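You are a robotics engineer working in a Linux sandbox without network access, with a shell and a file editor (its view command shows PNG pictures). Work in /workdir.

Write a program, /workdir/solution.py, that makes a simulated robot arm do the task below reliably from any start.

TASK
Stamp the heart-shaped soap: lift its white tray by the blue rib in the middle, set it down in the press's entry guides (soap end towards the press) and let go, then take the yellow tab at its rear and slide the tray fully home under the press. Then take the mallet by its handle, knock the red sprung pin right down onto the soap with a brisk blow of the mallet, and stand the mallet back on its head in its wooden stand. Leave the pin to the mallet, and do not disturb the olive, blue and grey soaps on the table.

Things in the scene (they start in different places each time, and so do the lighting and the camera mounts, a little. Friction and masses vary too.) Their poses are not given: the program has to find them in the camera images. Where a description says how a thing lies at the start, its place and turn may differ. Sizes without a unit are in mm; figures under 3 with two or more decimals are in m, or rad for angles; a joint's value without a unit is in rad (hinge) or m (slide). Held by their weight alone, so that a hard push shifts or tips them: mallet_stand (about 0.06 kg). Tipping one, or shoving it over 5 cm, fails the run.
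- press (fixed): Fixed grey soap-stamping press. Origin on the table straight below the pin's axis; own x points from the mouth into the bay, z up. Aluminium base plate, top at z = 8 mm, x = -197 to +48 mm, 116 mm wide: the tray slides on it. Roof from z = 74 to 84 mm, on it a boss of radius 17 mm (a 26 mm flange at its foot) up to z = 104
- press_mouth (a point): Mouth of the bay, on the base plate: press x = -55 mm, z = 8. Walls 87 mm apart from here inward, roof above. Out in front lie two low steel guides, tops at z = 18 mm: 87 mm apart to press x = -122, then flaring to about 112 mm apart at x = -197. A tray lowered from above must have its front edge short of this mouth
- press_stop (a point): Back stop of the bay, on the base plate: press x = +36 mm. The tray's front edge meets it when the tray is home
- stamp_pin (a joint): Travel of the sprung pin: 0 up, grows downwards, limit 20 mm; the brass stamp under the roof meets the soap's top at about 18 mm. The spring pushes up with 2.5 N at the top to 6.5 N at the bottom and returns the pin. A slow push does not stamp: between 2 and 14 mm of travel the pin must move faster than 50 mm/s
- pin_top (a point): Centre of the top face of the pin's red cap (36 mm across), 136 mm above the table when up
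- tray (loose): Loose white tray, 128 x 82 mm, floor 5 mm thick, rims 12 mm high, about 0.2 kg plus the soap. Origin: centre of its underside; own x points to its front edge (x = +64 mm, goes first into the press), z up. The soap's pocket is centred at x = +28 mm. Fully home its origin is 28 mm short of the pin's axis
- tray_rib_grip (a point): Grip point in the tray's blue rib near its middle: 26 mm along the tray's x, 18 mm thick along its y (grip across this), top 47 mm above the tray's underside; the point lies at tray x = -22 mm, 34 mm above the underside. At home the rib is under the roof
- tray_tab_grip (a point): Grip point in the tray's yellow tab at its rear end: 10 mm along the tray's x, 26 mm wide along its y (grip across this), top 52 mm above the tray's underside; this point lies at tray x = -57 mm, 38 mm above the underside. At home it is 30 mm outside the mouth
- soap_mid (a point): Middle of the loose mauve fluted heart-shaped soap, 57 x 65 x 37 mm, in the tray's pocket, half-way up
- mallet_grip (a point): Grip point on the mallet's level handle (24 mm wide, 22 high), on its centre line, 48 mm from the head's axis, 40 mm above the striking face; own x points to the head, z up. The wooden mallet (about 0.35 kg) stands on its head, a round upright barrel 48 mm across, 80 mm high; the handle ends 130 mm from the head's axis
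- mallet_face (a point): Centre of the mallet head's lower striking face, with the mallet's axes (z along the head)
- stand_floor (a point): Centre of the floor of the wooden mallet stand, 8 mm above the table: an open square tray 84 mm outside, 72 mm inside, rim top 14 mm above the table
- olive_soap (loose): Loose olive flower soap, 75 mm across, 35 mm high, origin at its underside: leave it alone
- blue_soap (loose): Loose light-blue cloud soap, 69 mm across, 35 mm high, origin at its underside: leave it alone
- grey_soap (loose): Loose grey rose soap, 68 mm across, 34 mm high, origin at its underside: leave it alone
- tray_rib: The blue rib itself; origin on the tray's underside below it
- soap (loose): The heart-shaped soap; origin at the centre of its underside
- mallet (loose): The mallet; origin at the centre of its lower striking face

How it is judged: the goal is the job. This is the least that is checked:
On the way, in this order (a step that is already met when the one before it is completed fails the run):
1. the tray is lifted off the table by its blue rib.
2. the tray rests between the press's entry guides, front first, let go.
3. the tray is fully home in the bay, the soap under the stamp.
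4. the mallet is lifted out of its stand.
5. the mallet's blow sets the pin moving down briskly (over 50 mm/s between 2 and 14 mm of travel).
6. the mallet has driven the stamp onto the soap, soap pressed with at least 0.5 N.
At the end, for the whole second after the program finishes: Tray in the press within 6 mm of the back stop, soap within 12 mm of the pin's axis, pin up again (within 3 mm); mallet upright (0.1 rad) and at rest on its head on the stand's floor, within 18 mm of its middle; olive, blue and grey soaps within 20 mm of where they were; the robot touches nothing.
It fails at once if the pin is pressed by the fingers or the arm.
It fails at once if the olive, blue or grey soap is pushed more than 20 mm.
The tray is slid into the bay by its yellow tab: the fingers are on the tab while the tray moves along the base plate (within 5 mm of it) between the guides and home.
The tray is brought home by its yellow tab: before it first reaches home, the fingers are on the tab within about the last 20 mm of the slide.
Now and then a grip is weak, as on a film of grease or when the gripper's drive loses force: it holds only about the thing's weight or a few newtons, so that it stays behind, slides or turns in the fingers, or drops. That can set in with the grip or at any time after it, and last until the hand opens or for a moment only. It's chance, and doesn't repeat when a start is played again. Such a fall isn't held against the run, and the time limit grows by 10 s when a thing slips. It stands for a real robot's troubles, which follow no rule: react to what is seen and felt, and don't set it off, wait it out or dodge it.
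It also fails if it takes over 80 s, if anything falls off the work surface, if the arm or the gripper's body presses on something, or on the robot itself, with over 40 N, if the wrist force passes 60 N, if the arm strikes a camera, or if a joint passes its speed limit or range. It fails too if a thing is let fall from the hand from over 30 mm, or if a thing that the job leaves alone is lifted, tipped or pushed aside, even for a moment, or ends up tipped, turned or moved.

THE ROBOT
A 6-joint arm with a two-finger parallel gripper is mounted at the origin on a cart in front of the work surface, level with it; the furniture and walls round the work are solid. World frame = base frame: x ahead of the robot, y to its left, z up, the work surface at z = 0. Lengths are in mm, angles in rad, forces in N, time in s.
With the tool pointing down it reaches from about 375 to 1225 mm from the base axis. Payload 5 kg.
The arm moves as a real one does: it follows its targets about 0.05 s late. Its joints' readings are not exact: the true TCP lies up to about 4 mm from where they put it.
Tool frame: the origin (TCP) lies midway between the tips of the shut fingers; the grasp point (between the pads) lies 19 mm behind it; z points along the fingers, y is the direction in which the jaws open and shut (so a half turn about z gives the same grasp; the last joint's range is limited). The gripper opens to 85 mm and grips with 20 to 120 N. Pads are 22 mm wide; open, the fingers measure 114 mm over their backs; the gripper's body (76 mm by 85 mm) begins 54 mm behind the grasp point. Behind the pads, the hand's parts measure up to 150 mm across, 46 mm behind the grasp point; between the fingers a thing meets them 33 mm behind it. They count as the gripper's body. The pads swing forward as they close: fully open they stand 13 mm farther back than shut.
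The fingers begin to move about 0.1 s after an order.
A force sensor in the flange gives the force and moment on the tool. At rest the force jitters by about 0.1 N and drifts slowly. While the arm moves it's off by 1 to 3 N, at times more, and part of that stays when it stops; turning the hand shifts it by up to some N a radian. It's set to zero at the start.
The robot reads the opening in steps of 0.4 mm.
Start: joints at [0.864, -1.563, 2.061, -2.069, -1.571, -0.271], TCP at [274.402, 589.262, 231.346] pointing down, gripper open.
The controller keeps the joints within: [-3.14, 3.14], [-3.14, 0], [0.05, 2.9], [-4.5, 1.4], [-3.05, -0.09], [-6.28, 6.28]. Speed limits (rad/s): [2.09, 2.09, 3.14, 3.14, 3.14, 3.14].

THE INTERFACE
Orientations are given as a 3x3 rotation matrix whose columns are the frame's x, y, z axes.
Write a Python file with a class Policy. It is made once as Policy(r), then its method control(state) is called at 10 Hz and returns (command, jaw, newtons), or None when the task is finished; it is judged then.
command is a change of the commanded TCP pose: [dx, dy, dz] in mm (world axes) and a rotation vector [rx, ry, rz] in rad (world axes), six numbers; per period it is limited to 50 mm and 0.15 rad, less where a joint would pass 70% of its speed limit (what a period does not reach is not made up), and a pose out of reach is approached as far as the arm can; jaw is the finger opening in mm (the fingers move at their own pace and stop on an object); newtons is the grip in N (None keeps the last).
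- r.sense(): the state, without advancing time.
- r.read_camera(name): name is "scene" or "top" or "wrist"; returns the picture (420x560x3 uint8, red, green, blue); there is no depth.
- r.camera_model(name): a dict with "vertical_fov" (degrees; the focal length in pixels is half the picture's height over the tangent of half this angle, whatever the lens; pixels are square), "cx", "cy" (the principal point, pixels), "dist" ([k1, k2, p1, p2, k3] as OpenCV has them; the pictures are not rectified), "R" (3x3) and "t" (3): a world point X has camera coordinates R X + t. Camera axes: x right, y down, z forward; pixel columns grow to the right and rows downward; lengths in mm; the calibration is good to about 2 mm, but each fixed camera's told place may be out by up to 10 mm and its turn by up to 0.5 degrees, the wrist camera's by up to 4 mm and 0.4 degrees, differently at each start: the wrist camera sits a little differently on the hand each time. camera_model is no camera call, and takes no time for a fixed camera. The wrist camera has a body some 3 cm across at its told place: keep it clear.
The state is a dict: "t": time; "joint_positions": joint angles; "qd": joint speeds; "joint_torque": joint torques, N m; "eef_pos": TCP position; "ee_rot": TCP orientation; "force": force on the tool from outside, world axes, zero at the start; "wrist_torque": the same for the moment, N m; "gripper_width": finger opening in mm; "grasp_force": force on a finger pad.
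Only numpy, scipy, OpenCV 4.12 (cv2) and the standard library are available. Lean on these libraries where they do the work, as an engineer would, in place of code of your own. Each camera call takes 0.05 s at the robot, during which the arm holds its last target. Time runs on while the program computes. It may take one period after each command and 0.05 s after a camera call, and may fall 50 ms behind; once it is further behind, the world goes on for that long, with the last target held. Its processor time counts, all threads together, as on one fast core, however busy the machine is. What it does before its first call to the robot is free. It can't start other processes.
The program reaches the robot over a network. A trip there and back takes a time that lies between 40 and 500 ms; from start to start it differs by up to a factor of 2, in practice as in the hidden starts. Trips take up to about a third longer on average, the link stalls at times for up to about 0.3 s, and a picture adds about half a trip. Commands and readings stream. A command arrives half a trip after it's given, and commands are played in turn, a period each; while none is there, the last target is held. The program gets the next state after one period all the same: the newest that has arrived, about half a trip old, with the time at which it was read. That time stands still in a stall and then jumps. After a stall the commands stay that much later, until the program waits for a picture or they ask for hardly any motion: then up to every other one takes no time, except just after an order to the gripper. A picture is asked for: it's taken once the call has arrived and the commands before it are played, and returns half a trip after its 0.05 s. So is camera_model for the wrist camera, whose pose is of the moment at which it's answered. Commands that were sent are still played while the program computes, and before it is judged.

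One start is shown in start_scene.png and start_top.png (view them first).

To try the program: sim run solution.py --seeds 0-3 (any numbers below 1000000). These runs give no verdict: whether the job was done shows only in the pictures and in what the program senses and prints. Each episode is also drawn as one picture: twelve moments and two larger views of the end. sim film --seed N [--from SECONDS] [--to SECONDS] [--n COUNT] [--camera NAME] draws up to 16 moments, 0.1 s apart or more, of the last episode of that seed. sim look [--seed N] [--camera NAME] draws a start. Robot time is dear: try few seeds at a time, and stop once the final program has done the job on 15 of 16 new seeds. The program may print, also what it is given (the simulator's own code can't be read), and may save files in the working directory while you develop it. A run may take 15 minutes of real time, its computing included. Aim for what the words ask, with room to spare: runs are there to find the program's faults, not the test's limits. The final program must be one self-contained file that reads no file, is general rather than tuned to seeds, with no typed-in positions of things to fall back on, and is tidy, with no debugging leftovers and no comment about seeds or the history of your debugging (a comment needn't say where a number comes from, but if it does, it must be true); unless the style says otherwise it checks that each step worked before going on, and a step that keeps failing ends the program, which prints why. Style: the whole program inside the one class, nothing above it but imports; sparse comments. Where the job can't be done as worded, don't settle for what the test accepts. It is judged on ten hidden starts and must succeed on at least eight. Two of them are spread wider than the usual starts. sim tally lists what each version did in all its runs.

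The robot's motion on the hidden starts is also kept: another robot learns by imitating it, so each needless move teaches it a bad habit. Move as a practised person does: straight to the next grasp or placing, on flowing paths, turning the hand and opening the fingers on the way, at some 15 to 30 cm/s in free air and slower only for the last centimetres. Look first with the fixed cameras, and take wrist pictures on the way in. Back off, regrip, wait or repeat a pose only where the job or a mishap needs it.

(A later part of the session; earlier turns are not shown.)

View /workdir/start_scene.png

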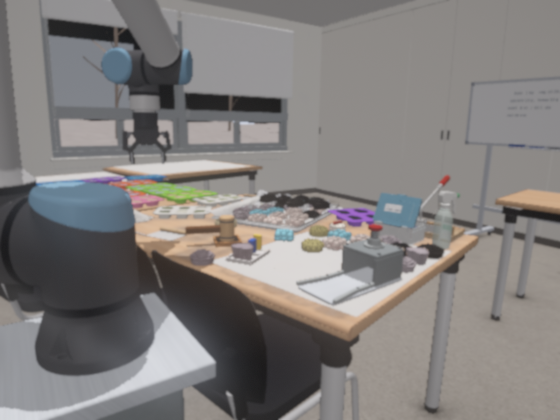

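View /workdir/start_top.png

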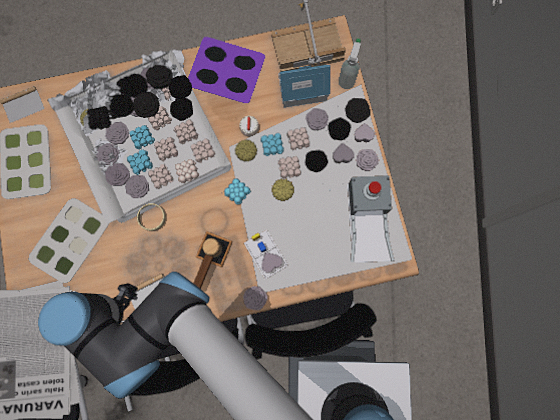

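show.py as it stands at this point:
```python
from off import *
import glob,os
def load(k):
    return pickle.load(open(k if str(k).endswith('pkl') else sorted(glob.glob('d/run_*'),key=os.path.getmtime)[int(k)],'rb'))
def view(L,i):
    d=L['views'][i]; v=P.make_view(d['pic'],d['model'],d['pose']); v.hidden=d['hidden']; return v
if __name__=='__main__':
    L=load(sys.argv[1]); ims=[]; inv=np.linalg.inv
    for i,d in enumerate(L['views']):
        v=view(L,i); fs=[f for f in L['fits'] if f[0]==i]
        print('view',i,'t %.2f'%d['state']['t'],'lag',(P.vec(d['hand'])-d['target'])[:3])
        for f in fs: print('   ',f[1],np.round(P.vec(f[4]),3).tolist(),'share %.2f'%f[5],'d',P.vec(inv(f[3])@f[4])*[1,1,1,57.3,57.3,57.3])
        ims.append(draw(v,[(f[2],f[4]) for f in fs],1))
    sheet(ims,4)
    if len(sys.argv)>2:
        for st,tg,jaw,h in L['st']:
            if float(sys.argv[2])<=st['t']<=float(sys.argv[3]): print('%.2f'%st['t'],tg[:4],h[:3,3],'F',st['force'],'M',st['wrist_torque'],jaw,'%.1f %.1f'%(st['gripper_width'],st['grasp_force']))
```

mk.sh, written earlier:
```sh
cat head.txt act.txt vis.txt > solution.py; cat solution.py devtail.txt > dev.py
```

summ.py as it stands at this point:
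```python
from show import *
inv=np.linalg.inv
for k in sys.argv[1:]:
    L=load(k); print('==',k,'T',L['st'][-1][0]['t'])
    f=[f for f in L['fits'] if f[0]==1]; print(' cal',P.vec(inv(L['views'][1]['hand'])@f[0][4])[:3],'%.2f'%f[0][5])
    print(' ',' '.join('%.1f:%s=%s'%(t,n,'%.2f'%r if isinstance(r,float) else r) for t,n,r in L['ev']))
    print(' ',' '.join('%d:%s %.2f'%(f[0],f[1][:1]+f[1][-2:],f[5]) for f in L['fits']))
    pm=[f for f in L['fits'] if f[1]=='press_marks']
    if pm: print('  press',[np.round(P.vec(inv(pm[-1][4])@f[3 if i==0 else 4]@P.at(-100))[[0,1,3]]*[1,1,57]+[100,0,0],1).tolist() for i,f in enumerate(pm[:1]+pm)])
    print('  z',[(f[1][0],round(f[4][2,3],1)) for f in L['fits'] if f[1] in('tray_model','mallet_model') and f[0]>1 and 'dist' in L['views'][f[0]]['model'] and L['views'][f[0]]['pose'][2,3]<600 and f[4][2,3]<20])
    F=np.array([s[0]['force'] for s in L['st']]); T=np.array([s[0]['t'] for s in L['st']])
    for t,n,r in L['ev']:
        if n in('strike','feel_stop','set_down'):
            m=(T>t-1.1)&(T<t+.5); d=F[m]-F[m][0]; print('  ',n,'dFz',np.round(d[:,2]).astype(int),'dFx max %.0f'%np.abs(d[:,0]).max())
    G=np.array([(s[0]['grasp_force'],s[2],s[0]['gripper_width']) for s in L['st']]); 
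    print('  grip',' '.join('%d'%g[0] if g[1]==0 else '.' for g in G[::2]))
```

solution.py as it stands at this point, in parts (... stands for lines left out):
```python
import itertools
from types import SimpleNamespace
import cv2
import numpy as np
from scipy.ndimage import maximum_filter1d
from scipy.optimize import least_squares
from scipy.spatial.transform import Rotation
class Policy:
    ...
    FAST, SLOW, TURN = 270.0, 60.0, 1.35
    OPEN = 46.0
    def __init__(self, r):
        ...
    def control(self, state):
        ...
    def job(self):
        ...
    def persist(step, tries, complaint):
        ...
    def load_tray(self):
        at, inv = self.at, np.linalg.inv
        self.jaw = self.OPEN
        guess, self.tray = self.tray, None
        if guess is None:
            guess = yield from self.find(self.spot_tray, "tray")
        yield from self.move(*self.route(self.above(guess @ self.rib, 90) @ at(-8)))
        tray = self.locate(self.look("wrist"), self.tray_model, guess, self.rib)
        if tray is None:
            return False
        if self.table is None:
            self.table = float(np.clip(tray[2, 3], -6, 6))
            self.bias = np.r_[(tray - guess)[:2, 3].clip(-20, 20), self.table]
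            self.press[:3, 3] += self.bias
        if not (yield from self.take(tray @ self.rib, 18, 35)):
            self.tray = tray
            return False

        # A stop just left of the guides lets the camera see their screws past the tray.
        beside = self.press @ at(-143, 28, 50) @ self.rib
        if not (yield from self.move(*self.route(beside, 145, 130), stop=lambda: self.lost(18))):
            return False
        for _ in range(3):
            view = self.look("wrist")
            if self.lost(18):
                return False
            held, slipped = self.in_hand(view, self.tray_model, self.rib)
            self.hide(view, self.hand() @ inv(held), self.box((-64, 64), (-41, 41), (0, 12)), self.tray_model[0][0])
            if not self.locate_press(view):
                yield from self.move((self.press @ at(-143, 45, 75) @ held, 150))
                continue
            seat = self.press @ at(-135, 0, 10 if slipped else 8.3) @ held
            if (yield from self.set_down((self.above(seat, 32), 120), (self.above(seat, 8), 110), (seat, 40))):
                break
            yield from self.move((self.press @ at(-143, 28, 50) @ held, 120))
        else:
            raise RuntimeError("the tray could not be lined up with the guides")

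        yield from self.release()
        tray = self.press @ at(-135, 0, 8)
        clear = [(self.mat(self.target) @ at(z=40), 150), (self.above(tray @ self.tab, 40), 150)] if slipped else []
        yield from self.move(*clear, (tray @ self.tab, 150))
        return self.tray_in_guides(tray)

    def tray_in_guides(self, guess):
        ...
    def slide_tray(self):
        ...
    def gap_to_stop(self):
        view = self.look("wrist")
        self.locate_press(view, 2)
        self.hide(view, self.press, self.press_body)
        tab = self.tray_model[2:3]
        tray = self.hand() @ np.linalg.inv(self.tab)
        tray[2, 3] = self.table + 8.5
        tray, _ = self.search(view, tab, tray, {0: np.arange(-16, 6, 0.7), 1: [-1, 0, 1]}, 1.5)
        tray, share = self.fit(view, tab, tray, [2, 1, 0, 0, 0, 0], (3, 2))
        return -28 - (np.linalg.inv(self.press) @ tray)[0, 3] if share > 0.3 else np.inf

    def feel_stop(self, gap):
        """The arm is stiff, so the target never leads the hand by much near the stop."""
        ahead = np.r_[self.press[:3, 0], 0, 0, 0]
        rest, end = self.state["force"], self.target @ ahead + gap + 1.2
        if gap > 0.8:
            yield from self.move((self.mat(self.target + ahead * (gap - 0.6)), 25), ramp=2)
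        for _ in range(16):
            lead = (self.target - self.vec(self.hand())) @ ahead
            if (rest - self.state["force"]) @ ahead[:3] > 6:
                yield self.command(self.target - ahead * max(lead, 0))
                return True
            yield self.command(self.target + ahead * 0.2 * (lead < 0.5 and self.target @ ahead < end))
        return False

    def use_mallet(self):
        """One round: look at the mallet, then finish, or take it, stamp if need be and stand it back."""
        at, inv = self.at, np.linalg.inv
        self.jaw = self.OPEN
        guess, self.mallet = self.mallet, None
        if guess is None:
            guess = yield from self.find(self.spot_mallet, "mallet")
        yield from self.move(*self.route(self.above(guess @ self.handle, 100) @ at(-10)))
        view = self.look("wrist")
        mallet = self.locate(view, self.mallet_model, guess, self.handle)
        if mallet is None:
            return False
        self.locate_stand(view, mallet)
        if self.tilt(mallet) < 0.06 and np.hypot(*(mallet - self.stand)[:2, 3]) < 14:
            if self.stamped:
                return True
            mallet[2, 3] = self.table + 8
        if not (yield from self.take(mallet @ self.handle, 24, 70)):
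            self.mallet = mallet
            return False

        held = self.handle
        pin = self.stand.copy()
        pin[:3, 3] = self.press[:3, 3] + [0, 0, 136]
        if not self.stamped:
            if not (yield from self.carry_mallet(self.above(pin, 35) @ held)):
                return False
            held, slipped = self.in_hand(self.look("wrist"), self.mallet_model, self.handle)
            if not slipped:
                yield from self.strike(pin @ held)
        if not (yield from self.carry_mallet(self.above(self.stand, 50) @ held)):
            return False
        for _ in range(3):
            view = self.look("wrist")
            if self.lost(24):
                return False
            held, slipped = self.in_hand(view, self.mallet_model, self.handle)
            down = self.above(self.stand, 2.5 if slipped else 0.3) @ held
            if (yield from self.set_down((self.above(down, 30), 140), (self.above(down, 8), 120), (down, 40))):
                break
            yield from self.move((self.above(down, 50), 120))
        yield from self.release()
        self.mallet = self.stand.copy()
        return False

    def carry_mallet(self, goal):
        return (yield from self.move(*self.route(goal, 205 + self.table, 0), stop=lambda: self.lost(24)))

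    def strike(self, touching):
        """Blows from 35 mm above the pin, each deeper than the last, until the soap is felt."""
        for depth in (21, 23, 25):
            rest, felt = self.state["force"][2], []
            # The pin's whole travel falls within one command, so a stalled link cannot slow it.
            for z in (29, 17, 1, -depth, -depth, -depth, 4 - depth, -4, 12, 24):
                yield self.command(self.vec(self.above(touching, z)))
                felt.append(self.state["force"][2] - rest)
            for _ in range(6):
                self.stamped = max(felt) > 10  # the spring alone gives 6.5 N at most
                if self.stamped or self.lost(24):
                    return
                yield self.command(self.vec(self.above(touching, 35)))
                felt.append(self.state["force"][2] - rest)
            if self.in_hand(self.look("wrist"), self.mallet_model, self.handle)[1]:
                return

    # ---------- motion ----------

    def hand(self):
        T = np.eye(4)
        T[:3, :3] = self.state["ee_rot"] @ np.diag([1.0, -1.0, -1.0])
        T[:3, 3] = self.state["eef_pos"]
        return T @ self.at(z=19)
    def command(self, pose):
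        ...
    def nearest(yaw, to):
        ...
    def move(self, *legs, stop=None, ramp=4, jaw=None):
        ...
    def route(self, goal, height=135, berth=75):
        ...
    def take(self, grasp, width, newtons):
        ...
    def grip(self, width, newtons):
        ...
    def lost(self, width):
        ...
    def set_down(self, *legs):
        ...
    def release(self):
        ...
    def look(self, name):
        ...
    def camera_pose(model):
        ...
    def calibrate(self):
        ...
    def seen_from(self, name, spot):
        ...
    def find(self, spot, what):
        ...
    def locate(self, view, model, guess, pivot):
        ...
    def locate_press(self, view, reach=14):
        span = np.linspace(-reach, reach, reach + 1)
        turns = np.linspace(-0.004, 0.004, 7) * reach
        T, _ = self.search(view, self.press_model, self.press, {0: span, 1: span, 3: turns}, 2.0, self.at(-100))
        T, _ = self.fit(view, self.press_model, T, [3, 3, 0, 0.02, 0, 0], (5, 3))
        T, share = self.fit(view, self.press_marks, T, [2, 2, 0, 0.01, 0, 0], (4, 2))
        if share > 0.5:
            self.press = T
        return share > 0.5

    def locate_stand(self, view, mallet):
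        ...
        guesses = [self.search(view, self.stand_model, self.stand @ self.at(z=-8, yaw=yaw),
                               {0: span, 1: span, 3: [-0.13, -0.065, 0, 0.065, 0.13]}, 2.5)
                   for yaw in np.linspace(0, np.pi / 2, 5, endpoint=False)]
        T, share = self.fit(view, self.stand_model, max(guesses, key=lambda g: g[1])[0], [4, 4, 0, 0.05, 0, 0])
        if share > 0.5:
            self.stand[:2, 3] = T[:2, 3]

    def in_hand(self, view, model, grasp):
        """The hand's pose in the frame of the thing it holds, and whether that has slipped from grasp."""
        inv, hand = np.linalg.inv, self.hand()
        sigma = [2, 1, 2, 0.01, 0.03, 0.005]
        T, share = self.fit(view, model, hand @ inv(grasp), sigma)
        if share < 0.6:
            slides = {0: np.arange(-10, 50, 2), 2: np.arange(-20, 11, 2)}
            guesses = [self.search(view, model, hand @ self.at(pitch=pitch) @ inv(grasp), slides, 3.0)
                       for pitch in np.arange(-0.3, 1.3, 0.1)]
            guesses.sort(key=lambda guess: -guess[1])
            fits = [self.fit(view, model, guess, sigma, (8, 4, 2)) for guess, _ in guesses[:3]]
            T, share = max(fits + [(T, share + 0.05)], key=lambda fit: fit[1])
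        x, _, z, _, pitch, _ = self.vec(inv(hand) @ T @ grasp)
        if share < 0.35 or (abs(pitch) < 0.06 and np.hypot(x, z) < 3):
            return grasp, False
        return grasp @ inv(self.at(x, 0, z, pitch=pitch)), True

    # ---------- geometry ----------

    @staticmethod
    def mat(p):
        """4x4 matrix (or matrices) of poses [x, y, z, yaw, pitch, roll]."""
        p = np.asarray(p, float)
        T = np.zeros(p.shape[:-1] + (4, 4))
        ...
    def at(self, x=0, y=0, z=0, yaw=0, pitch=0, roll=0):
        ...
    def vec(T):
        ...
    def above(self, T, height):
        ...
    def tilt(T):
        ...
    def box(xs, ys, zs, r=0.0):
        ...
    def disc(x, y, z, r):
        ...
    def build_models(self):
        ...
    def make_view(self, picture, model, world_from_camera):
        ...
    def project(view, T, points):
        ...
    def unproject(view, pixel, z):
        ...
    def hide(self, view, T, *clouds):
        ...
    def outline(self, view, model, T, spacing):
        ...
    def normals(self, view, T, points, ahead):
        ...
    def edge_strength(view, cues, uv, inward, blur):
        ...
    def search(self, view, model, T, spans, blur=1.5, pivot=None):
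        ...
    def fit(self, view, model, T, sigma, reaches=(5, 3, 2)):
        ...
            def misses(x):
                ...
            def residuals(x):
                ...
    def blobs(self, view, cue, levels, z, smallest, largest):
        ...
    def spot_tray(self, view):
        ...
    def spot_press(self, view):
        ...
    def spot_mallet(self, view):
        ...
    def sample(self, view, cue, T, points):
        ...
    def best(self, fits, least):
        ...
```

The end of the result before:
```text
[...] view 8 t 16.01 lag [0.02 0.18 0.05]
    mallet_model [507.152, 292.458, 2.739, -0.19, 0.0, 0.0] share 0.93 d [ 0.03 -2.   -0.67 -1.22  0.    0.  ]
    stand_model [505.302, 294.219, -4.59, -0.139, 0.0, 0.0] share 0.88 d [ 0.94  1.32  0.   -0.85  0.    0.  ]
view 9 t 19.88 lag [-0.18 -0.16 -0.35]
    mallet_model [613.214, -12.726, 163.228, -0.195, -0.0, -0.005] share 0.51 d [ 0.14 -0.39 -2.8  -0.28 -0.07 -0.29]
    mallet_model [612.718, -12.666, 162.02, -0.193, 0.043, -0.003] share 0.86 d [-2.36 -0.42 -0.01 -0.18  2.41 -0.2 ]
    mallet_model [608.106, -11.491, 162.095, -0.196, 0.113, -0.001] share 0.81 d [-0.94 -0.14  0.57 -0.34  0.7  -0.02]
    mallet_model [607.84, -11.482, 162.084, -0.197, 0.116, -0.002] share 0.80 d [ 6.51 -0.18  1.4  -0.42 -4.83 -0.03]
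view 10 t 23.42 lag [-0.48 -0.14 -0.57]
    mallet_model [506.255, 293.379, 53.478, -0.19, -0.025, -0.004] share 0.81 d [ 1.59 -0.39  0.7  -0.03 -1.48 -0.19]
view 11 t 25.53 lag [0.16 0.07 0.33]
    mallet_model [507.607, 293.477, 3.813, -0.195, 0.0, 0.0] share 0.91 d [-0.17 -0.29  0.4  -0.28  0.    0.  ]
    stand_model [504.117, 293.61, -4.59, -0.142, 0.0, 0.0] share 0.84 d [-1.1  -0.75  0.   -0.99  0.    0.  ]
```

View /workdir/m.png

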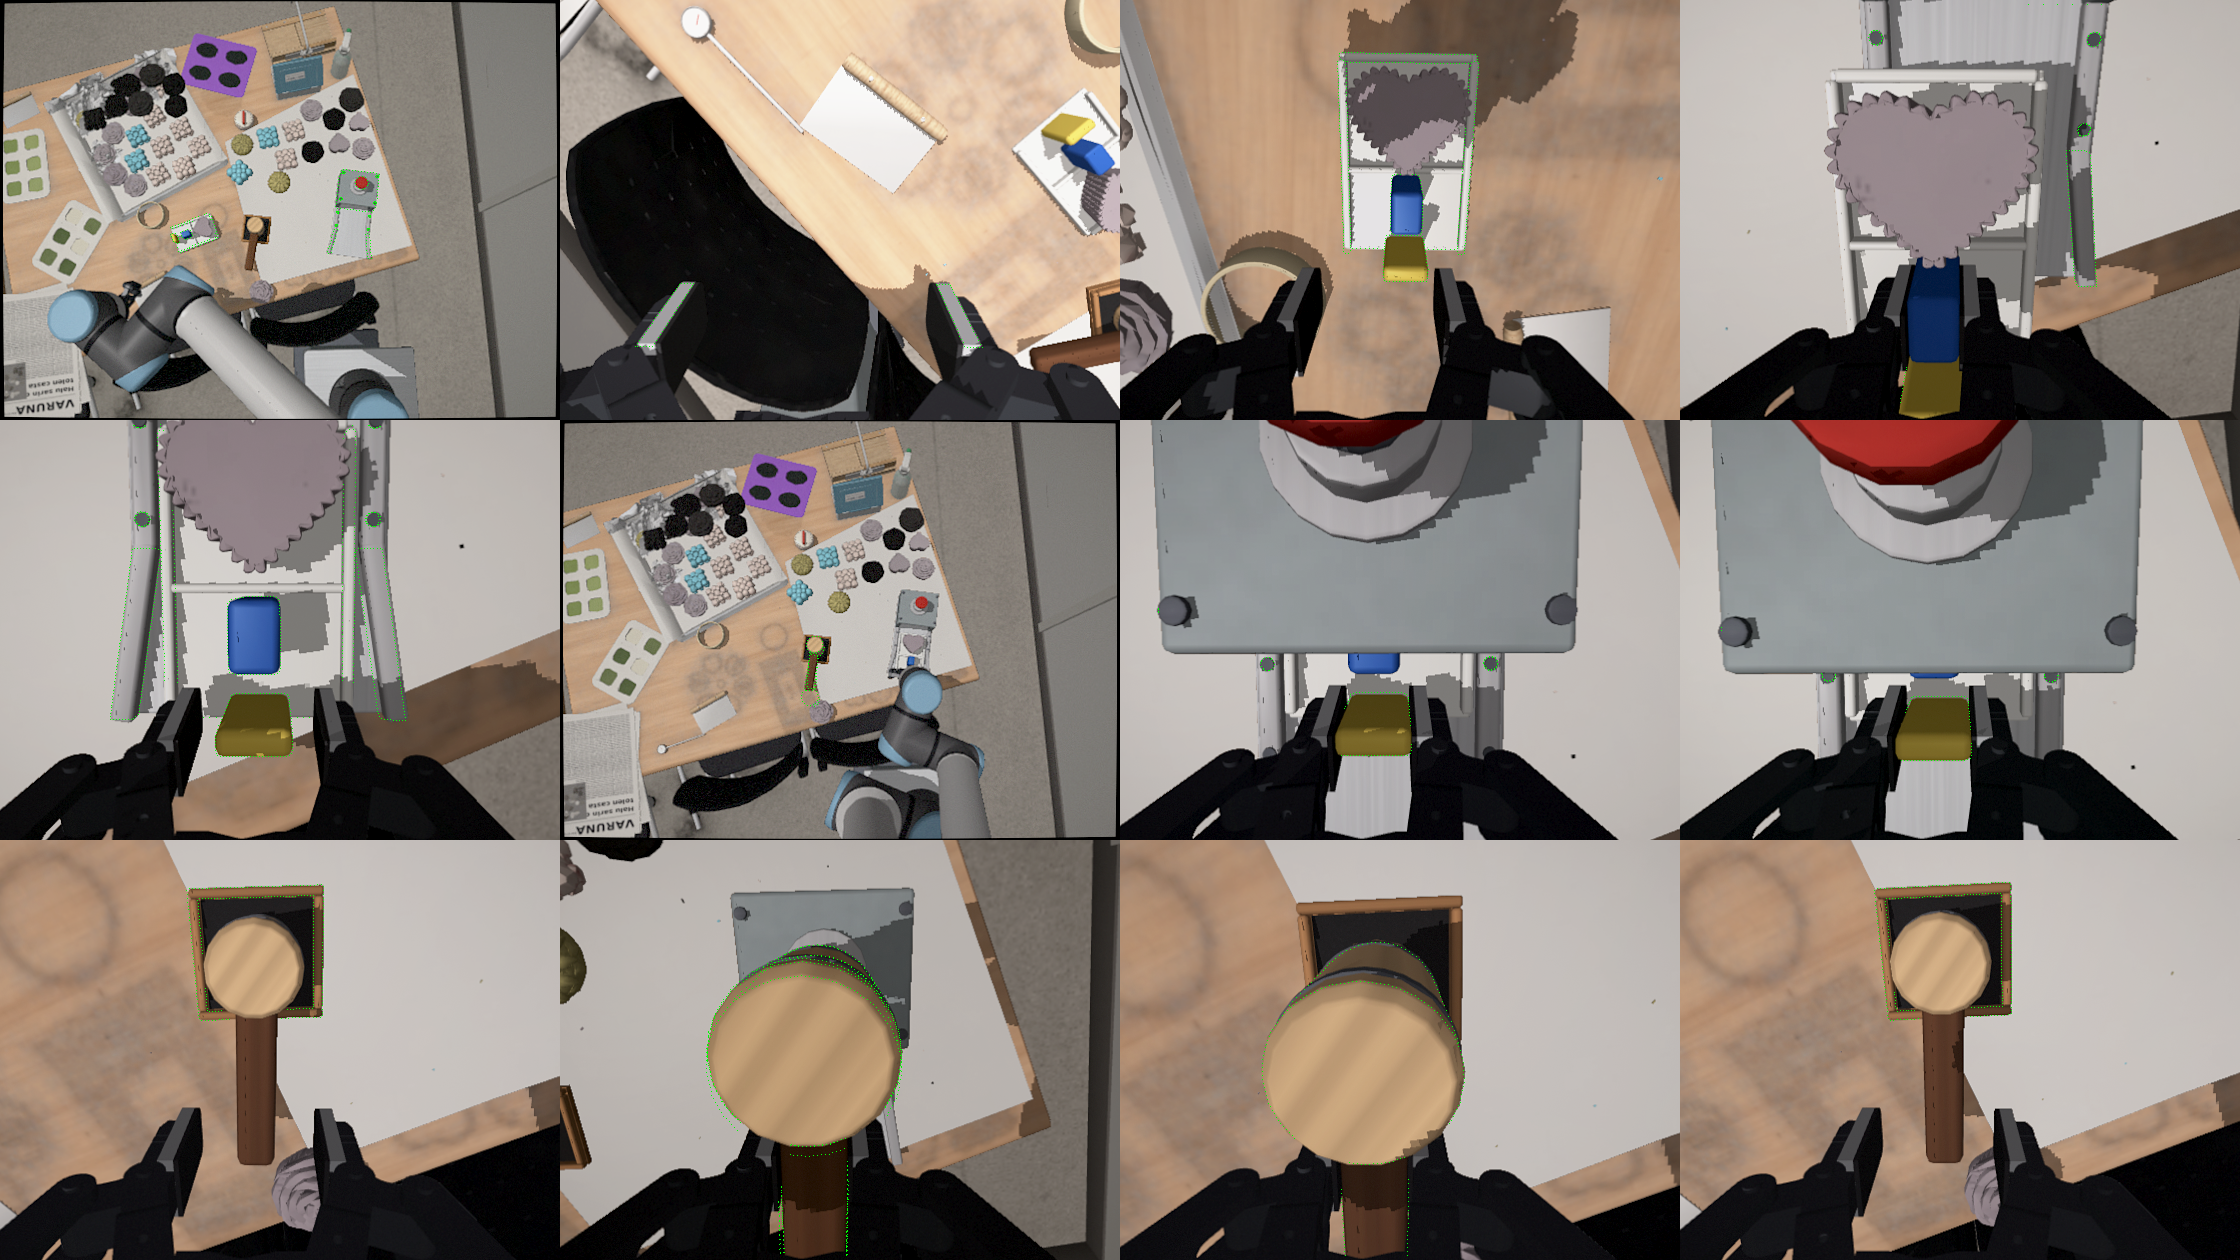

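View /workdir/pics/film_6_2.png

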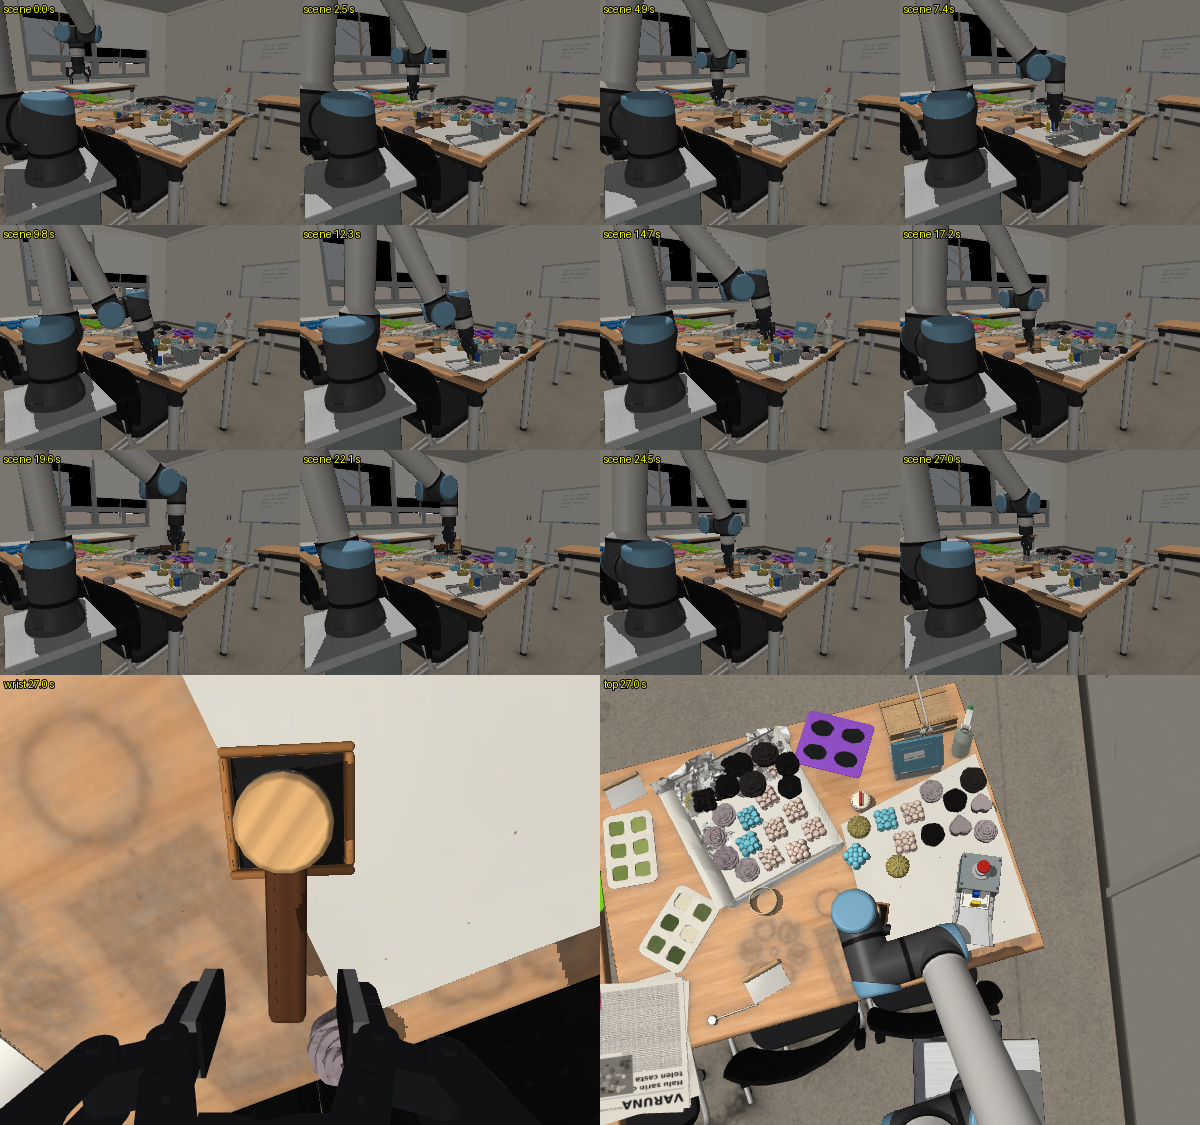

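```bash
cd /workdir; python3 show.py -1 10.9 13.8 | grep -v "^view\|^   "; python3 show.py -1 7.8 8.8 | grep -v "^view\|^   ";  python3 show.py -1 16.9 17.9 | grep -v "^view\|^   "
```

```text
10.97 [509.71   5.79  42.93  -0.16] [480.26  10.69  42.67] F [-2.53 -0.38 -1.08] M [ 0.19  0.68 -0.01] 0.0 25.8 24.6
11.06 [518.07   4.41  42.98  -0.16] [491.75   8.79  42.73] F [-2.6  -1.2  -1.15] M [ 0.19  0.68 -0.01] 0.0 25.8 24.6
11.17 [522.24   3.71  43.    -0.16] [504.79   6.61  42.82] F [-2.99 -0.64 -1.42] M [ 0.18  0.65 -0.01] 0.0 25.8 24.6
11.27 [523.29   3.54  43.01  -0.16] [514.58   4.98  42.9 ] F [-2.13 -0.52 -1.51] M [ 0.18  0.65 -0.01] 0.0 25.8 24.6
11.38 [524.13   3.41  43.01  -0.16] [523.26   3.56  42.92] F [-2.77 -2.3  -1.33] M [ 0.2   0.62 -0.02] 0.0 25.8 24.6
11.72 [525.82   3.14  43.01  -0.16] [523.23   3.59  42.93] F [-1.98 -1.5  -1.64] M [ 0.21  0.54 -0.02] 0.0 25.8 24.6
11.81 [526.67   3.    43.01  -0.16] [523.77   3.5   42.9 ] F [-1.93 -1.59 -0.65] M [ 0.2   0.66 -0.  ] 0.0 25.8 24.7
11.90 [526.67   3.    43.01  -0.16] [525.09   3.29  42.9 ] F [-2.39 -1.35 -0.64] M [ 0.2   0.65 -0.  ] 0.0 25.8 24.7
12.02 [526.86   2.97  43.01  -0.16] [526.41   3.07  42.92] F [-1.85 -1.31 -1.21] M [ 0.2   0.62 -0.  ] 0.0 25.8 24.7
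12.11 [527.06   2.94  43.01  -0.16] [526.59   3.04  42.92] F [-1.52 -1.36 -1.6 ] M [ 0.2   0.58 -0.  ] 0.0 25.8 24.7
12.22 [527.26   2.91  43.01  -0.16] [526.69   3.03  42.91] F [-1.62 -1.56 -1.04] M [ 0.21  0.65 -0.  ] 0.0 25.8 24.7
12.31 [527.46   2.88  43.01  -0.16] [526.79   3.01  42.87] F [-3.57 -1.93 -0.04] M [ 0.12  1.05 -0.05] 0.0 25.8 24.9
12.41 [527.65   2.84  43.01  -0.16] [526.98   2.97  42.87] F [-3.79 -1.76  0.31] M [ 0.12  1.03 -0.04] 0.0 25.8 25.0
12.51 [527.85   2.81  43.01  -0.16] [527.2    2.93  42.88] F [-3.61 -2.12  0.38] M [ 0.12  1.04 -0.06] 0.0 25.8 25.0
12.61 [528.05   2.78  43.01  -0.16] [527.4    2.9   42.89] F [-3.94 -2.31 -0.01] M [ 0.12  1.03 -0.06] 0.0 25.8 25.1
12.71 [528.25   2.75  43.01  -0.16] [527.59   2.87  42.88] F [-4.03 -2.33  0.81] M [ 0.11  1.02 -0.05] 0.0 25.8 25.1
12.82 [528.44   2.72  43.01  -0.16] [527.81   2.83  42.89] F [-4.38 -2.06  0.66] M [ 0.09  1.02 -0.07] 0.0 25.8 25.1
12.92 [528.44   2.72  43.01  -0.16] [528.01   2.8   42.89] F [-4.58 -2.23  0.66] M [ 0.09  1.02 -0.07] 0.0 25.8 25.2
13.02 [528.44   2.72  43.01  -0.16] [528.21   2.76  42.9 ] F [-4.39 -2.16  0.51] M [ 0.1   1.03 -0.08] 0.0 25.8 25.2
13.11 [528.44   2.72  43.01  -0.16] [528.27   2.76  42.89] F [-3.97 -2.11  0.47] M [ 0.1   1.01 -0.06] 0.0 25.8 25.2
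13.22 [528.44   2.72  43.01  -0.16] [528.27   2.76  42.89] F [-3.98 -1.92  0.07] M [ 0.12  0.97 -0.05] 0.0 25.8 25.2
13.30 [528.44   2.72  43.01  -0.16] [528.26   2.77  42.89] F [-4.04 -1.81  0.32] M [ 0.14  0.96 -0.05] 0.0 25.8 25.2
13.41 [528.44   2.72  43.01  -0.16] [528.27   2.77  42.9 ] F [-3.83 -1.78  0.04] M [ 0.17  0.95 -0.04] 0.0 25.8 25.2
13.51 [528.44   2.72  43.01  -0.16] [528.27   2.77  42.9 ] F [-3.85 -1.58  0.25] M [ 0.19  0.94 -0.03] 46.0 25.8 25.2
7.81 [457.58  14.43  54.36  -0.16] [455.23  20.73  72.2 ] F [-3.2  -2.12 -2.82] M [-0.03  0.08 -0.03] 0.0 17.5 35.0
7.91 [457.58  14.43  46.95  -0.16] [457.    15.96  65.28] F [-1.66 -2.64 -3.5 ] M [-0.03 -0.09 -0.01] 0.0 17.5 35.0
8.01 [457.58  14.43  42.26  -0.16] [457.47  14.58  57.34] F [-1.12 -1.26 -1.83] M [ 0.03  0.06 -0.01] 0.0 17.5 35.0
8.11 [457.58  14.43  39.6   -0.16] [457.36  14.48  49.25] F [-0.56 -1.46 -1.69] M [ 0.04  0.07 -0.02] 0.0 17.5 35.0
8.21 [457.58  14.43  38.71  -0.16] [457.25  14.54  43.53] F [-1.97 -0.96 -3.45] M [ 0.04  0.07 -0.01] 0.0 17.5 35.0
8.31 [457.58  14.43  38.71  -0.16] [457.74  14.38  40.57] F [-3.79 -0.72  5.55] M [ 0.21 -0.16  0.01] 46.0 17.5 36.2
8.41 [457.58  14.43  38.71  -0.16] [458.11  14.26  39.35] F [-6.26 -0.38 24.36] M [0.97 0.84 0.05] 46.0 17.5 38.8
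8.51 [457.58  14.43  38.71  -0.16] [458.5   14.18  39.38] F [2.12 0.67 4.95] M [ 0.68 -0.79 -0.  ] 46.0 18.3 7.9
8.62 [455.99  14.7   38.88  -0.16] [457.65  14.41  38.78] F [-1.9  -1.81 -0.45] M [ 0.03 -0.03 -0.01] 46.0 33.3 0.0
8.72 [450.24  15.65  39.5   -0.16] [457.59  14.44  38.73] F [-1.39 -1.56 -0.52] M [ 0.06 -0.05 -0.02] 46.0 45.7 0.0
16.96 [460.01 301.51  44.2   -0.19] [459.97 301.48  57.21] F [-0.04  0.1  -1.01] M [ 0.09 -0.1  -0.01] 0.0 46.1 0.0
17.06 [460.01 301.51  43.41  -0.19] [459.91 301.47  51.79] F [-1.1  -0.55  1.14] M [ 0.03 -0.05 -0.02] 0.0 46.1 0.0
17.16 [460.01 301.51  43.41  -0.19] [459.91 301.46  46.25] F [-2.94 -1.26 -0.05] M [ 0.01  0.   -0.02] 0.0 46.1 0.0
17.25 [460.01 301.51  43.41  -0.19] [459.88 301.45  43.86] F [-1.47 -1.28 -0.63] M [ 0.02 -0.02 -0.02] 0.0 37.7 0.0
17.36 [460.01 301.51  46.55  -0.19] [459.95 301.45  43.31] F [-2.    0.18  4.8 ] M [ 0.41 -0.22  0.03] 0.0 23.0 68.2
17.46 [460.01 301.51  57.92  -0.19] [460.08 301.52  43.45] F [-1.9  -1.62  0.97] M [-0.06  0.   -0.01] 0.0 23.0 68.2
17.55 [460.01 301.51  77.5   -0.19] [459.89 301.44  44.09] F [-1.49 -0.18 -2.83] M [ 0.21 -0.11  0.  ] 0.0 23.0 69.1
17.65 [460.01 301.51 100.23  -0.19] [459.58 301.34  48.94] F [-1.44 -1.44 -5.73] M [ 0.04  0.17 -0.02] 0.0 23.0 70.7
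17.75 [460.01 301.51 122.96  -0.19] [459.37 301.3   61.99] F [-2.44 -2.03 -8.34] M [ 0.05  0.17 -0.02] 0.0 23.0 70.8
17.85 [460.01 301.51 145.69  -0.19] [459.59 301.38  82.41] F [-2.32 -0.4  -3.65] M [ 0.06  0.12 -0.02] 0.0 23.0 70.8
```

```bash
cd /workdir; cat > ed.py <<'E'
class Ed:
    def __init__(s,f): s.f=f; s.s=open(f).read()
    def __call__(s,a,b):
        assert a in s.s,a
        s.s=s.s.replace(a,b); open(s.f,'w').write(s.s)
    def between(s,a,b,new):
        i=s.s.index(a); j=s.s.index(b,i) if b else len(s.s); s.s=s.s[:i]+new+s.s[j:]; open(s.f,'w').write(s.s)
E
python3 - <<'E'
from ed import Ed
R=Ed('act.txt')
R("tray @ self.rib, 18, 35","tray @ self.rib, 18, 40")
R("10 if slipped else 8.3","10.5 if slipped else 9")
R("2.5 if slipped else 0.3","2.5 if slipped else 1")
R("tray[2, 3] = self.table + 8.5","tray[2, 3] = self.press[2, 3] + 8.5")
R.between("        rest, end = self.state","    def use_mallet",'''        rest, end = self.state["force"], self.target @ ahead + gap + 0.9
        if gap > 1:
            yield from self.move((self.mat(self.target + ahead * (gap - 0.8)), 25), ramp=2)
        for _ in range(20):
            lead = (self.target - self.vec(self.hand())) @ ahead
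            if (rest - self.state["force"]) @ ahead[:3] > 6:
                yield self.command(self.target - ahead * max(lead, 0))
                return True
            if self.target @ ahead - lead > end - 0.3:
                break
            yield self.command(self.target + ahead * 0.2 * (lead < 0.65 and self.target @ ahead < end))
        return False

''')
R("""            if self.stamped:
                return True
            mallet[2, 3] = self.table + 8
""","""            if self.stamped:
                return True
            self.stand[2, 3] = mallet[2, 3]
""")
R("""            held, slipped = self.in_hand(self.look("wrist"), self.mallet_model, self.handle)
            if not slipped:
                yield from self.strike(pin @ held)
""","""            held = yield from self.strike(pin)
""")
R.between("    def strike(","    # ---------- motion",'''    def strike(self, pin):
        """Blows, each deeper than the last, until the soap is felt. Returns how the mallet is held."""
        for depth in (20.5, 22.5, 24.5):
            held, slipped = self.in_hand(self.look("wrist"), self.mallet_model, self.handle)
            if slipped or self.lost(24):
                break
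            touching = self.vec(pin @ held)
            rest, felt, start = self.state["force"][2], [], self.target
            touching[3] = self.nearest(touching[3], start[3])
            # The pin's whole travel falls within one command, so a stalled link cannot slow it.
            for share in (0.18, 0.52):
                yield self.command(start + share * (touching - start))
            for z in (1, -depth, -depth, -depth, 4 - depth, -4, 12, 24, 32, 35, 35, 35, 35, 35):
                self.stamped = max(felt, default=0) > 10  # the spring alone gives 6.5 N at most
                if self.stamped and z > 24:
                    return held
                yield self.command(touching + [0, 0, z, 0, 0, 0])
                felt.append(self.state["force"][2] - rest)
        return held

''')
R("[2, 2, 0, 0.01, 0, 0], (4, 2))","[2, 2, 1, 0.01, 0, 0], (4, 2))")
R.between("    def in_hand(",None,'''    def in_hand(self, view, model, grasp):
        """The hand's pose in the frame of the thing it holds, and whether that has slipped far from grasp."""
        inv, hand = np.linalg.inv, self.hand()
        sigma = [2, 1, 2, 0.01, 0.03, 0.005]
        nearby = {0: np.arange(-3, 3.1), 2: np.arange(-3, 3.1, 1.5), 4: np.linspace(-0.12, 0.12, 9)}
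        T, share = self.fit(view, model, self.search(view, model, hand @ inv(grasp), nearby, 2.0, grasp)[0], sigma)
        if share < 0.65:
            slides = {0: np.arange(-10, 50, 2), 2: np.arange(-20, 11, 2)}
            guesses = [self.search(view, model, hand @ self.at(pitch=pitch) @ inv(grasp), slides, 3.0)
                       for pitch in np.arange(-0.4, 1.3, 0.1)]
            guesses.sort(key=lambda guess: -guess[1])
            fits = [self.fit(view, model, guess, sigma, (8, 4, 2)) for guess, _ in guesses[:3]]
            T, share = max(fits + [(T, share + 0.05)], key=lambda fit: fit[1])
        if share < 0.35:
            return grasp, True
        x, _, z, _, pitch, _ = self.vec(inv(hand) @ T @ grasp)
        return grasp @ inv(self.at(x, 0, z, pitch=pitch)), abs(pitch) > 0.15 or np.hypot(x, z) > 6

''')
R=Ed('devtail.txt'); R("(s.state[\"t\"], name, r if not isinstance(r, np.ndarray) else s.vec(r))","(s.state[\"t\"], name, r if not isinstance(r, np.ndarray) else getattr(s,'stamped'))")
R("np.round(s.vec(np.linalg.inv(out[0]) @ a[2]), 2).tolist()","np.round(s.vec(np.linalg.inv(out[0]) @ a[2]), 2)[[0,2,4]].tolist()")
R("(out[1], np","(bool(out[1]), np")
R=Ed('summ.py'); R("round(f[4][2,3],1)","float(round(f[4][2,3],1))"); R("in('tray_model','mallet_model')","in('tray_model','mallet_model','press_marks')")
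E
cat > go.sh <<'E'
sh mk.sh; sim run ${2:-dev.py} --seeds $1 > out.txt; python3 - <<'P'
import re,subprocess
t=open('out.txt').read()
for b in re.split(r'(?=seed \d+: )',t):
    if not b.strip(): continue
    print('\n'.join(l for l in b.splitlines() if 'drawn' not in l and 'printed' not in l and '.pkl' not in l).replace("(forces smoothed over 0.04 s; joint_speed as a share of its limit)",""),flush=True)
    m=re.search(r'd/run_\S+pkl',b)
    if m: subprocess.run(['python3','summ.py',m.group()])
P
E
echo c > d/tag; sh go.sh 4-9
```

```text
seed 4: ran (27.87 s, 0.83 s of it while the program computed)
  peaks : {'wrist_N': 18.59, 'joint_speed': 0.54}
== d/run_c_9044.pkl T 28.7417
 cal [-0.86  1.02  2.22] 0.94
  3.5:take=True 6.3:in_hand=(False, [1.15, 1.59, -0.01]) 6.3:locate_press=True 7.2:set_down=True 8.2:locate_press=True 8.2:load_tray=True 10.2:locate_press=True 10.2:gap_to_stop=2.19 11.5:feel_stop=True 11.7:slide_tray=True 15.3:take=True 15.8:carry_mallet=False 15.8:use_mallet=False 18.2:find=False 21.2:take=True 23.5:carry_mallet=True 23.6:in_hand=(False, [1.36, 0.98, 0.0]) 24.6:strike=True 26.7:carry_mallet=True 26.9:in_hand=(False, [1.2, 1.23, 0.01]) 27.8:set_down=True 27.9:use_mallet=False 28.9:use_mallet=True
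  0:tel 0.76 0:pel 0.91 1:?? 0.94 2:tel 0.80 3:tel 0.69 3:pel 0.90 3:pks 0.97 4:pel 0.53 4:pks 1.00 4:tel 0.81 5:mel 0.71 5:mel 0.89 6:pel 0.67 6:pks 0.81 6:?? 0.63 7:mel 0.97 7:sel 0.86 10:mel 0.51 10:mel 0.95 10:mel 0.38 10:mel 0.42 11:mel 0.93 11:sel 0.88 12:mel 0.82 13:mel 0.76 14:mel 0.91 14:sel 0.84
  press [[-0.7, 0.1, 0.2], [-0.7, 0.3, 0.0], [-0.1, 0.3, -0.1], [0.0, -0.0, -0.0]]
  z [('t', -4.2), ('p', -4.5), ('p', -2.8), ('t', 2.3), ('p', -2.4), ('m', 3.8), ('m', 3.4), ('m', 5.0)]
   set_down dFz [ 0  1  1  1  0  0 -2 -1  5 29  2  3  2] dFx max 5
   feel_stop dFz [ 0  0  0  0  0  1  1  1  3 11 14  0  2  1 -1] dFx max 15
   strike dFz [ 0 -1  0  0 -3 13  3  0  0 -2  1 -1 -2 -3] dFx max 3
   set_down dFz [0 3 4 2 1 0 1 1 1 8 5 4 3] dFx max 2
  grip . . . . . . . . . . . . 0 0 0 38 38 39 39 39 39 39 39 39 39 39 39 39 39 39 39 . . . . 0 0 25 25 25 24 24 24 24 24 24 24 24 24 26 . . . . . . . . . . . . . . . 0 0 68 51 5 . . . . . . . . . . . . . . . . . . . . 0 0 68 68 68 68 68 68 68 68 68 68 68 68 68 68 69 69 68 68 68 68 68 68 68 68 68 68 68 68 68 68 68 . . . . . .
seed 5: ran (23.21 s, 0.78 s of it while the program computed)
  peaks : {'wrist_N': 20.01, 'joint_speed': 0.39}
== d/run_c_9044.pkl T 28.7417
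 cal [-0.86  1.02  2.22] 0.94
  3.5:take=True 6.3:in_hand=(False, [1.15, 1.59, -0.01]) 6.3:locate_press=True 7.2:set_down=True 8.2:locate_press=True 8.2:load_tray=True 10.2:locate_press=True 10.2:gap_to_stop=2.19 11.5:feel_stop=True 11.7:slide_tray=True 15.3:take=True 15.8:carry_mallet=False 15.8:use_mallet=False 18.2:find=False 21.2:take=True 23.5:carry_mallet=True 23.6:in_hand=(False, [1.36, 0.98, 0.0]) 24.6:strike=True 26.7:carry_mallet=True 26.9:in_hand=(False, [1.2, 1.23, 0.01]) 27.8:set_down=True 27.9:use_mallet=False 28.9:use_mallet=True
  0:tel 0.76 0:pel 0.91 1:?? 0.94 2:tel 0.80 3:tel 0.69 3:pel 0.90 3:pks 0.97 4:pel 0.53 4:pks 1.00 4:tel 0.81 5:mel 0.71 5:mel 0.89 6:pel 0.67 6:pks 0.81 6:?? 0.63 7:mel 0.97 7:sel 0.86 10:mel 0.51 10:mel 0.95 10:mel 0.38 10:mel 0.42 11:mel 0.93 11:sel 0.88 12:mel 0.82 13:mel 0.76 14:mel 0.91 14:sel 0.84
  press [[-0.7, 0.1, 0.2], [-0.7, 0.3, 0.0], [-0.1, 0.3, -0.1], [0.0, -0.0, -0.0]]
  z [('t', -4.2), ('p', -4.5), ('p', -2.8), ('t', 2.3), ('p', -2.4), ('m', 3.8), ('m', 3.4), ('m', 5.0)]
   set_down dFz [ 0  1  1  1  0  0 -2 -1  5 29  2  3  2] dFx max 5
   feel_stop dFz [ 0  0  0  0  0  1  1  1  3 11 14  0  2  1 -1] dFx max 15
   strike dFz [ 0 -1  0  0 -3 13  3  0  0 -2  1 -1 -2 -3] dFx max 3
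   set_down dFz [0 3 4 2 1 0 1 1 1 8 5 4 3] dFx max 2
  grip . . . . . . . . . . . . 0 0 0 38 38 39 39 39 39 39 39 39 39 39 39 39 39 39 39 . . . . 0 0 25 25 25 24 24 24 24 24 24 24 24 24 26 . . . . . . . . . . . . . . . 0 0 68 51 5 . . . . . . . . . . . . . . . . . . . . 0 0 68 68 68 68 68 68 68 68 68 68 68 68 68 68 69 69 68 68 68 68 68 68 68 68 68 68 68 68 68 68 68 . . . . . .
seed 6: ran (26.87 s, 0.85 s of it while the program computed)
  peaks : {'wrist_N': 25.6, 'joint_speed': 0.3}
== d/run_c_9044.pkl T 28.7417
 cal [-0.86  1.02  2.22] 0.94
  3.5:take=True 6.3:in_hand=(False, [1.15, 1.59, -0.01]) 6.3:locate_press=True 7.2:set_down=True 8.2:locate_press=True 8.2:load_tray=True 10.2:locate_press=True 10.2:gap_to_stop=2.19 11.5:feel_stop=True 11.7:slide_tray=True 15.3:take=True 15.8:carry_mallet=False 15.8:use_mallet=False 18.2:find=False 21.2:take=True 23.5:carry_mallet=True 23.6:in_hand=(False, [1.36, 0.98, 0.0]) 24.6:strike=True 26.7:carry_mallet=True 26.9:in_hand=(False, [1.2, 1.23, 0.01]) 27.8:set_down=True 27.9:use_mallet=False 28.9:use_mallet=True
  0:tel 0.76 0:pel 0.91 1:?? 0.94 2:tel 0.80 3:tel 0.69 3:pel 0.90 3:pks 0.97 4:pel 0.53 4:pks 1.00 4:tel 0.81 5:mel 0.71 5:mel 0.89 6:pel 0.67 6:pks 0.81 6:?? 0.63 7:mel 0.97 7:sel 0.86 10:mel 0.51 10:mel 0.95 10:mel 0.38 10:mel 0.42 11:mel 0.93 11:sel 0.88 12:mel 0.82 13:mel 0.76 14:mel 0.91 14:sel 0.84
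  press [[-0.7, 0.1, 0.2], [-0.7, 0.3, 0.0], [-0.1, 0.3, -0.1], [0.0, -0.0, -0.0]]
  z [('t', -4.2), ('p', -4.5), ('p', -2.8), ('t', 2.3), ('p', -2.4), ('m', 3.8), ('m', 3.4), ('m', 5.0)]
   set_down dFz [ 0  1  1  1  0  0 -2 -1  5 29  2  3  2] dFx max 5
   feel_stop dFz [ 0  0  0  0  0  1  1  1  3 11 14  0  2  1 -1] dFx max 15
   strike dFz [ 0 -1  0  0 -3 13  3  0  0 -2  1 -1 -2 -3] dFx max 3
   set_down dFz [0 3 4 2 1 0 1 1 1 8 5 4 3] dFx max 2
  grip . . . . . . . . . . . . 0 0 0 38 38 39 39 39 39 39 39 39 39 39 39 39 39 39 39 . . . . 0 0 25 25 25 24 24 24 24 24 24 24 24 24 26 . . . . . . . . . . . . . . . 0 0 68 51 5 . . . . . . . . . . . . . . . . . . . . 0 0 68 68 68 68 68 68 68 68 68 68 68 68 68 68 69 69 68 68 68 68 68 68 68 68 68 68 68 68 68 68 68 . . . . . .
seed 7: ran (26.45 s, 0.82 s of it while the program computed)
  peaks : {'wrist_N': 23.02, 'joint_speed': 0.49}
== d/run_c_9044.pkl T 28.7417
 cal [-0.86  1.02  2.22] 0.94
  3.5:take=True 6.3:in_hand=(False, [1.15, 1.59, -0.01]) 6.3:locate_press=True 7.2:set_down=True 8.2:locate_press=True 8.2:load_tray=True 10.2:locate_press=True 10.2:gap_to_stop=2.19 11.5:feel_stop=True 11.7:slide_tray=True 15.3:take=True 15.8:carry_mallet=False 15.8:use_mallet=False 18.2:find=False 21.2:take=True 23.5:carry_mallet=True 23.6:in_hand=(False, [1.36, 0.98, 0.0]) 24.6:strike=True 26.7:carry_mallet=True 26.9:in_hand=(False, [1.2, 1.23, 0.01]) 27.8:set_down=True 27.9:use_mallet=False 28.9:use_mallet=True
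  0:tel 0.76 0:pel 0.91 1:?? 0.94 2:tel 0.80 3:tel 0.69 3:pel 0.90 3:pks 0.97 4:pel 0.53 4:pks 1.00 4:tel 0.81 5:mel 0.71 5:mel 0.89 6:pel 0.67 6:pks 0.81 6:?? 0.63 7:mel 0.97 7:sel 0.86 10:mel 0.51 10:mel 0.95 10:mel 0.38 10:mel 0.42 11:mel 0.93 11:sel 0.88 12:mel 0.82 13:mel 0.76 14:mel 0.91 14:sel 0.84
  press [[-0.7, 0.1, 0.2], [-0.7, 0.3, 0.0], [-0.1, 0.3, -0.1], [0.0, -0.0, -0.0]]
  z [('t', -4.2), ('p', -4.5), ('p', -2.8), ('t', 2.3), ('p', -2.4), ('m', 3.8), ('m', 3.4), ('m', 5.0)]
   set_down dFz [ 0  1  1  1  0  0 -2 -1  5 29  2  3  2] dFx max 5
   feel_stop dFz [ 0  0  0  0  0  1  1  1  3 11 14  0  2  1 -1] dFx max 15
   strike dFz [ 0 -1  0  0 -3 13  3  0  0 -2  1 -1 -2 -3] dFx max 3
   set_down dFz [0 3 4 2 1 0 1 1 1 8 5 4 3] dFx max 2
  grip . . . . . . . . . . . . 0 0 0 38 38 39 39 39 39 39 39 39 39 39 39 39 39 39 39 . . . . 0 0 25 25 25 24 24 24 24 24 24 24 24 24 26 . . . . . . . . . . . . . . . 0 0 68 51 5 . . . . . . . . . . . . . . . . . . . . 0 0 68 68 68 68 68 68 68 68 68 68 68 68 68 68 69 69 68 68 68 68 68 68 68 68 68 68 68 68 68 68 68 . . . . . .
seed 8: ran (30.37 s, 0.82 s of it while the program computed)
  peaks : {'wrist_N': 23.7, 'joint_speed': 0.3}
== d/run_c_9044.pkl T 28.7417
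 cal [-0.86  1.02  2.22] 0.94
  3.5:take=True 6.3:in_hand=(False, [1.15, 1.59, -0.01]) 6.3:locate_press=True 7.2:set_down=True 8.2:locate_press=True 8.2:load_tray=True 10.2:locate_press=True 10.2:gap_to_stop=2.19 11.5:feel_stop=True 11.7:slide_tray=True 15.3:take=True 15.8:carry_mallet=False 15.8:use_mallet=False 18.2:find=False 21.2:take=True 23.5:carry_mallet=True 23.6:in_hand=(False, [1.36, 0.98, 0.0]) 24.6:strike=True 26.7:carry_mallet=True 26.9:in_hand=(False, [1.2, 1.23, 0.01]) 27.8:set_down=True 27.9:use_mallet=False 28.9:use_mallet=True
  0:tel 0.76 0:pel 0.91 1:?? 0.94 2:tel 0.80 3:tel 0.69 3:pel 0.90 3:pks 0.97 4:pel 0.53 4:pks 1.00 4:tel 0.81 5:mel 0.71 5:mel 0.89 6:pel 0.67 6:pks 0.81 6:?? 0.63 7:mel 0.97 7:sel 0.86 10:mel 0.51 10:mel 0.95 10:mel 0.38 10:mel 0.42 11:mel 0.93 11:sel 0.88 12:mel 0.82 13:mel 0.76 14:mel 0.91 14:sel 0.84
  press [[-0.7, 0.1, 0.2], [-0.7, 0.3, 0.0], [-0.1, 0.3, -0.1], [0.0, -0.0, -0.0]]
  z [('t', -4.2), ('p', -4.5), ('p', -2.8), ('t', 2.3), ('p', -2.4), ('m', 3.8), ('m', 3.4), ('m', 5.0)]
   set_down dFz [ 0  1  1  1  0  0 -2 -1  5 29  2  3  2] dFx max 5
   feel_stop dFz [ 0  0  0  0  0  1  1  1  3 11 14  0  2  1 -1] dFx max 15
   strike dFz [ 0 -1  0  0 -3 13  3  0  0 -2  1 -1 -2 -3] dFx max 3
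   set_down dFz [0 3 4 2 1 0 1 1 1 8 5 4 3] dFx max 2
  grip . . . . . . . . . . . . 0 0 0 38 38 39 39 39 39 39 39 39 39 39 39 39 39 39 39 . . . . 0 0 25 25 25 24 24 24 24 24 24 24 24 24 26 . . . . . . . . . . . . . . . 0 0 68 51 5 . . . . . . . . . . . . . . . . . . . . 0 0 68 68 68 68 68 68 68 68 68 68 68 68 68 68 69 69 68 68 68 68 68 68 68 68 68 68 68 68 68 68 68 . . . . . .
seed 9: ran (24.82 s, 0.79 s of it while the program computed)
  peaks : {'wrist_N': 23.1, 'joint_speed': 0.39}
6 run
== d/run_c_9044.pkl T 28.7417
 cal [-0.86  1.02  2.22] 0.94
  3.5:take=True 6.3:in_hand=(False, [1.15, 1.59, -0.01]) 6.3:locate_press=True 7.2:set_down=True 8.2:locate_press=True 8.2:load_tray=True 10.2:locate_press=True 10.2:gap_to_stop=2.19 11.5:feel_stop=True 11.7:slide_tray=True 15.3:take=True 15.8:carry_mallet=False 15.8:use_mallet=False 18.2:find=False 21.2:take=True 23.5:carry_mallet=True 23.6:in_hand=(False, [1.36, 0.98, 0.0]) 24.6:strike=True 26.7:carry_mallet=True 26.9:in_hand=(False, [1.2, 1.23, 0.01]) 27.8:set_down=True 27.9:use_mallet=False 28.9:use_mallet=True
  0:tel 0.76 0:pel 0.91 1:?? 0.94 2:tel 0.80 3:tel 0.69 3:pel 0.90 3:pks 0.97 4:pel 0.53 4:pks 1.00 4:tel 0.81 5:mel 0.71 5:mel 0.89 6:pel 0.67 6:pks 0.81 6:?? 0.63 7:mel 0.97 7:sel 0.86 10:mel 0.51 10:mel 0.95 10:mel 0.38 10:mel 0.42 11:mel 0.93 11:sel 0.88 12:mel 0.82 13:mel 0.76 14:mel 0.91 14:sel 0.84
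  press [[-0.7, 0.1, 0.2], [-0.7, 0.3, 0.0], [-0.1, 0.3, -0.1], [0.0, -0.0, -0.0]]
  z [('t', -4.2), ('p', -4.5), ('p', -2.8), ('t', 2.3), ('p', -2.4), ('m', 3.8), ('m', 3.4), ('m', 5.0)]
   set_down dFz [ 0  1  1  1  0  0 -2 -1  5 29  2  3  2] dFx max 5
   feel_stop dFz [ 0  0  0  0  0  1  1  1  3 11 14  0  2  1 -1] dFx max 15
   strike dFz [ 0 -1  0  0 -3 13  3  0  0 -2  1 -1 -2 -3] dFx max 3
   set_down dFz [0 3 4 2 1 0 1 1 1 8 5 4 3] dFx max 2
  grip . . . . . . . . . . . . 0 0 0 38 38 39 39 39 39 39 39 39 39 39 39 39 39 39 39 . . . . 0 0 25 25 25 24 24 24 24 24 24 24 24 24 26 . . . . . . . . . . . . . . . 0 0 68 51 5 . . . . . . . . . . . . . . . . . . . . 0 0 68 68 68 68 68 68 68 68 68 68 68 68 68 68 69 69 68 68 68 68 68 68 68 68 68 68 68 68 68 68 68 . . . . . .
```

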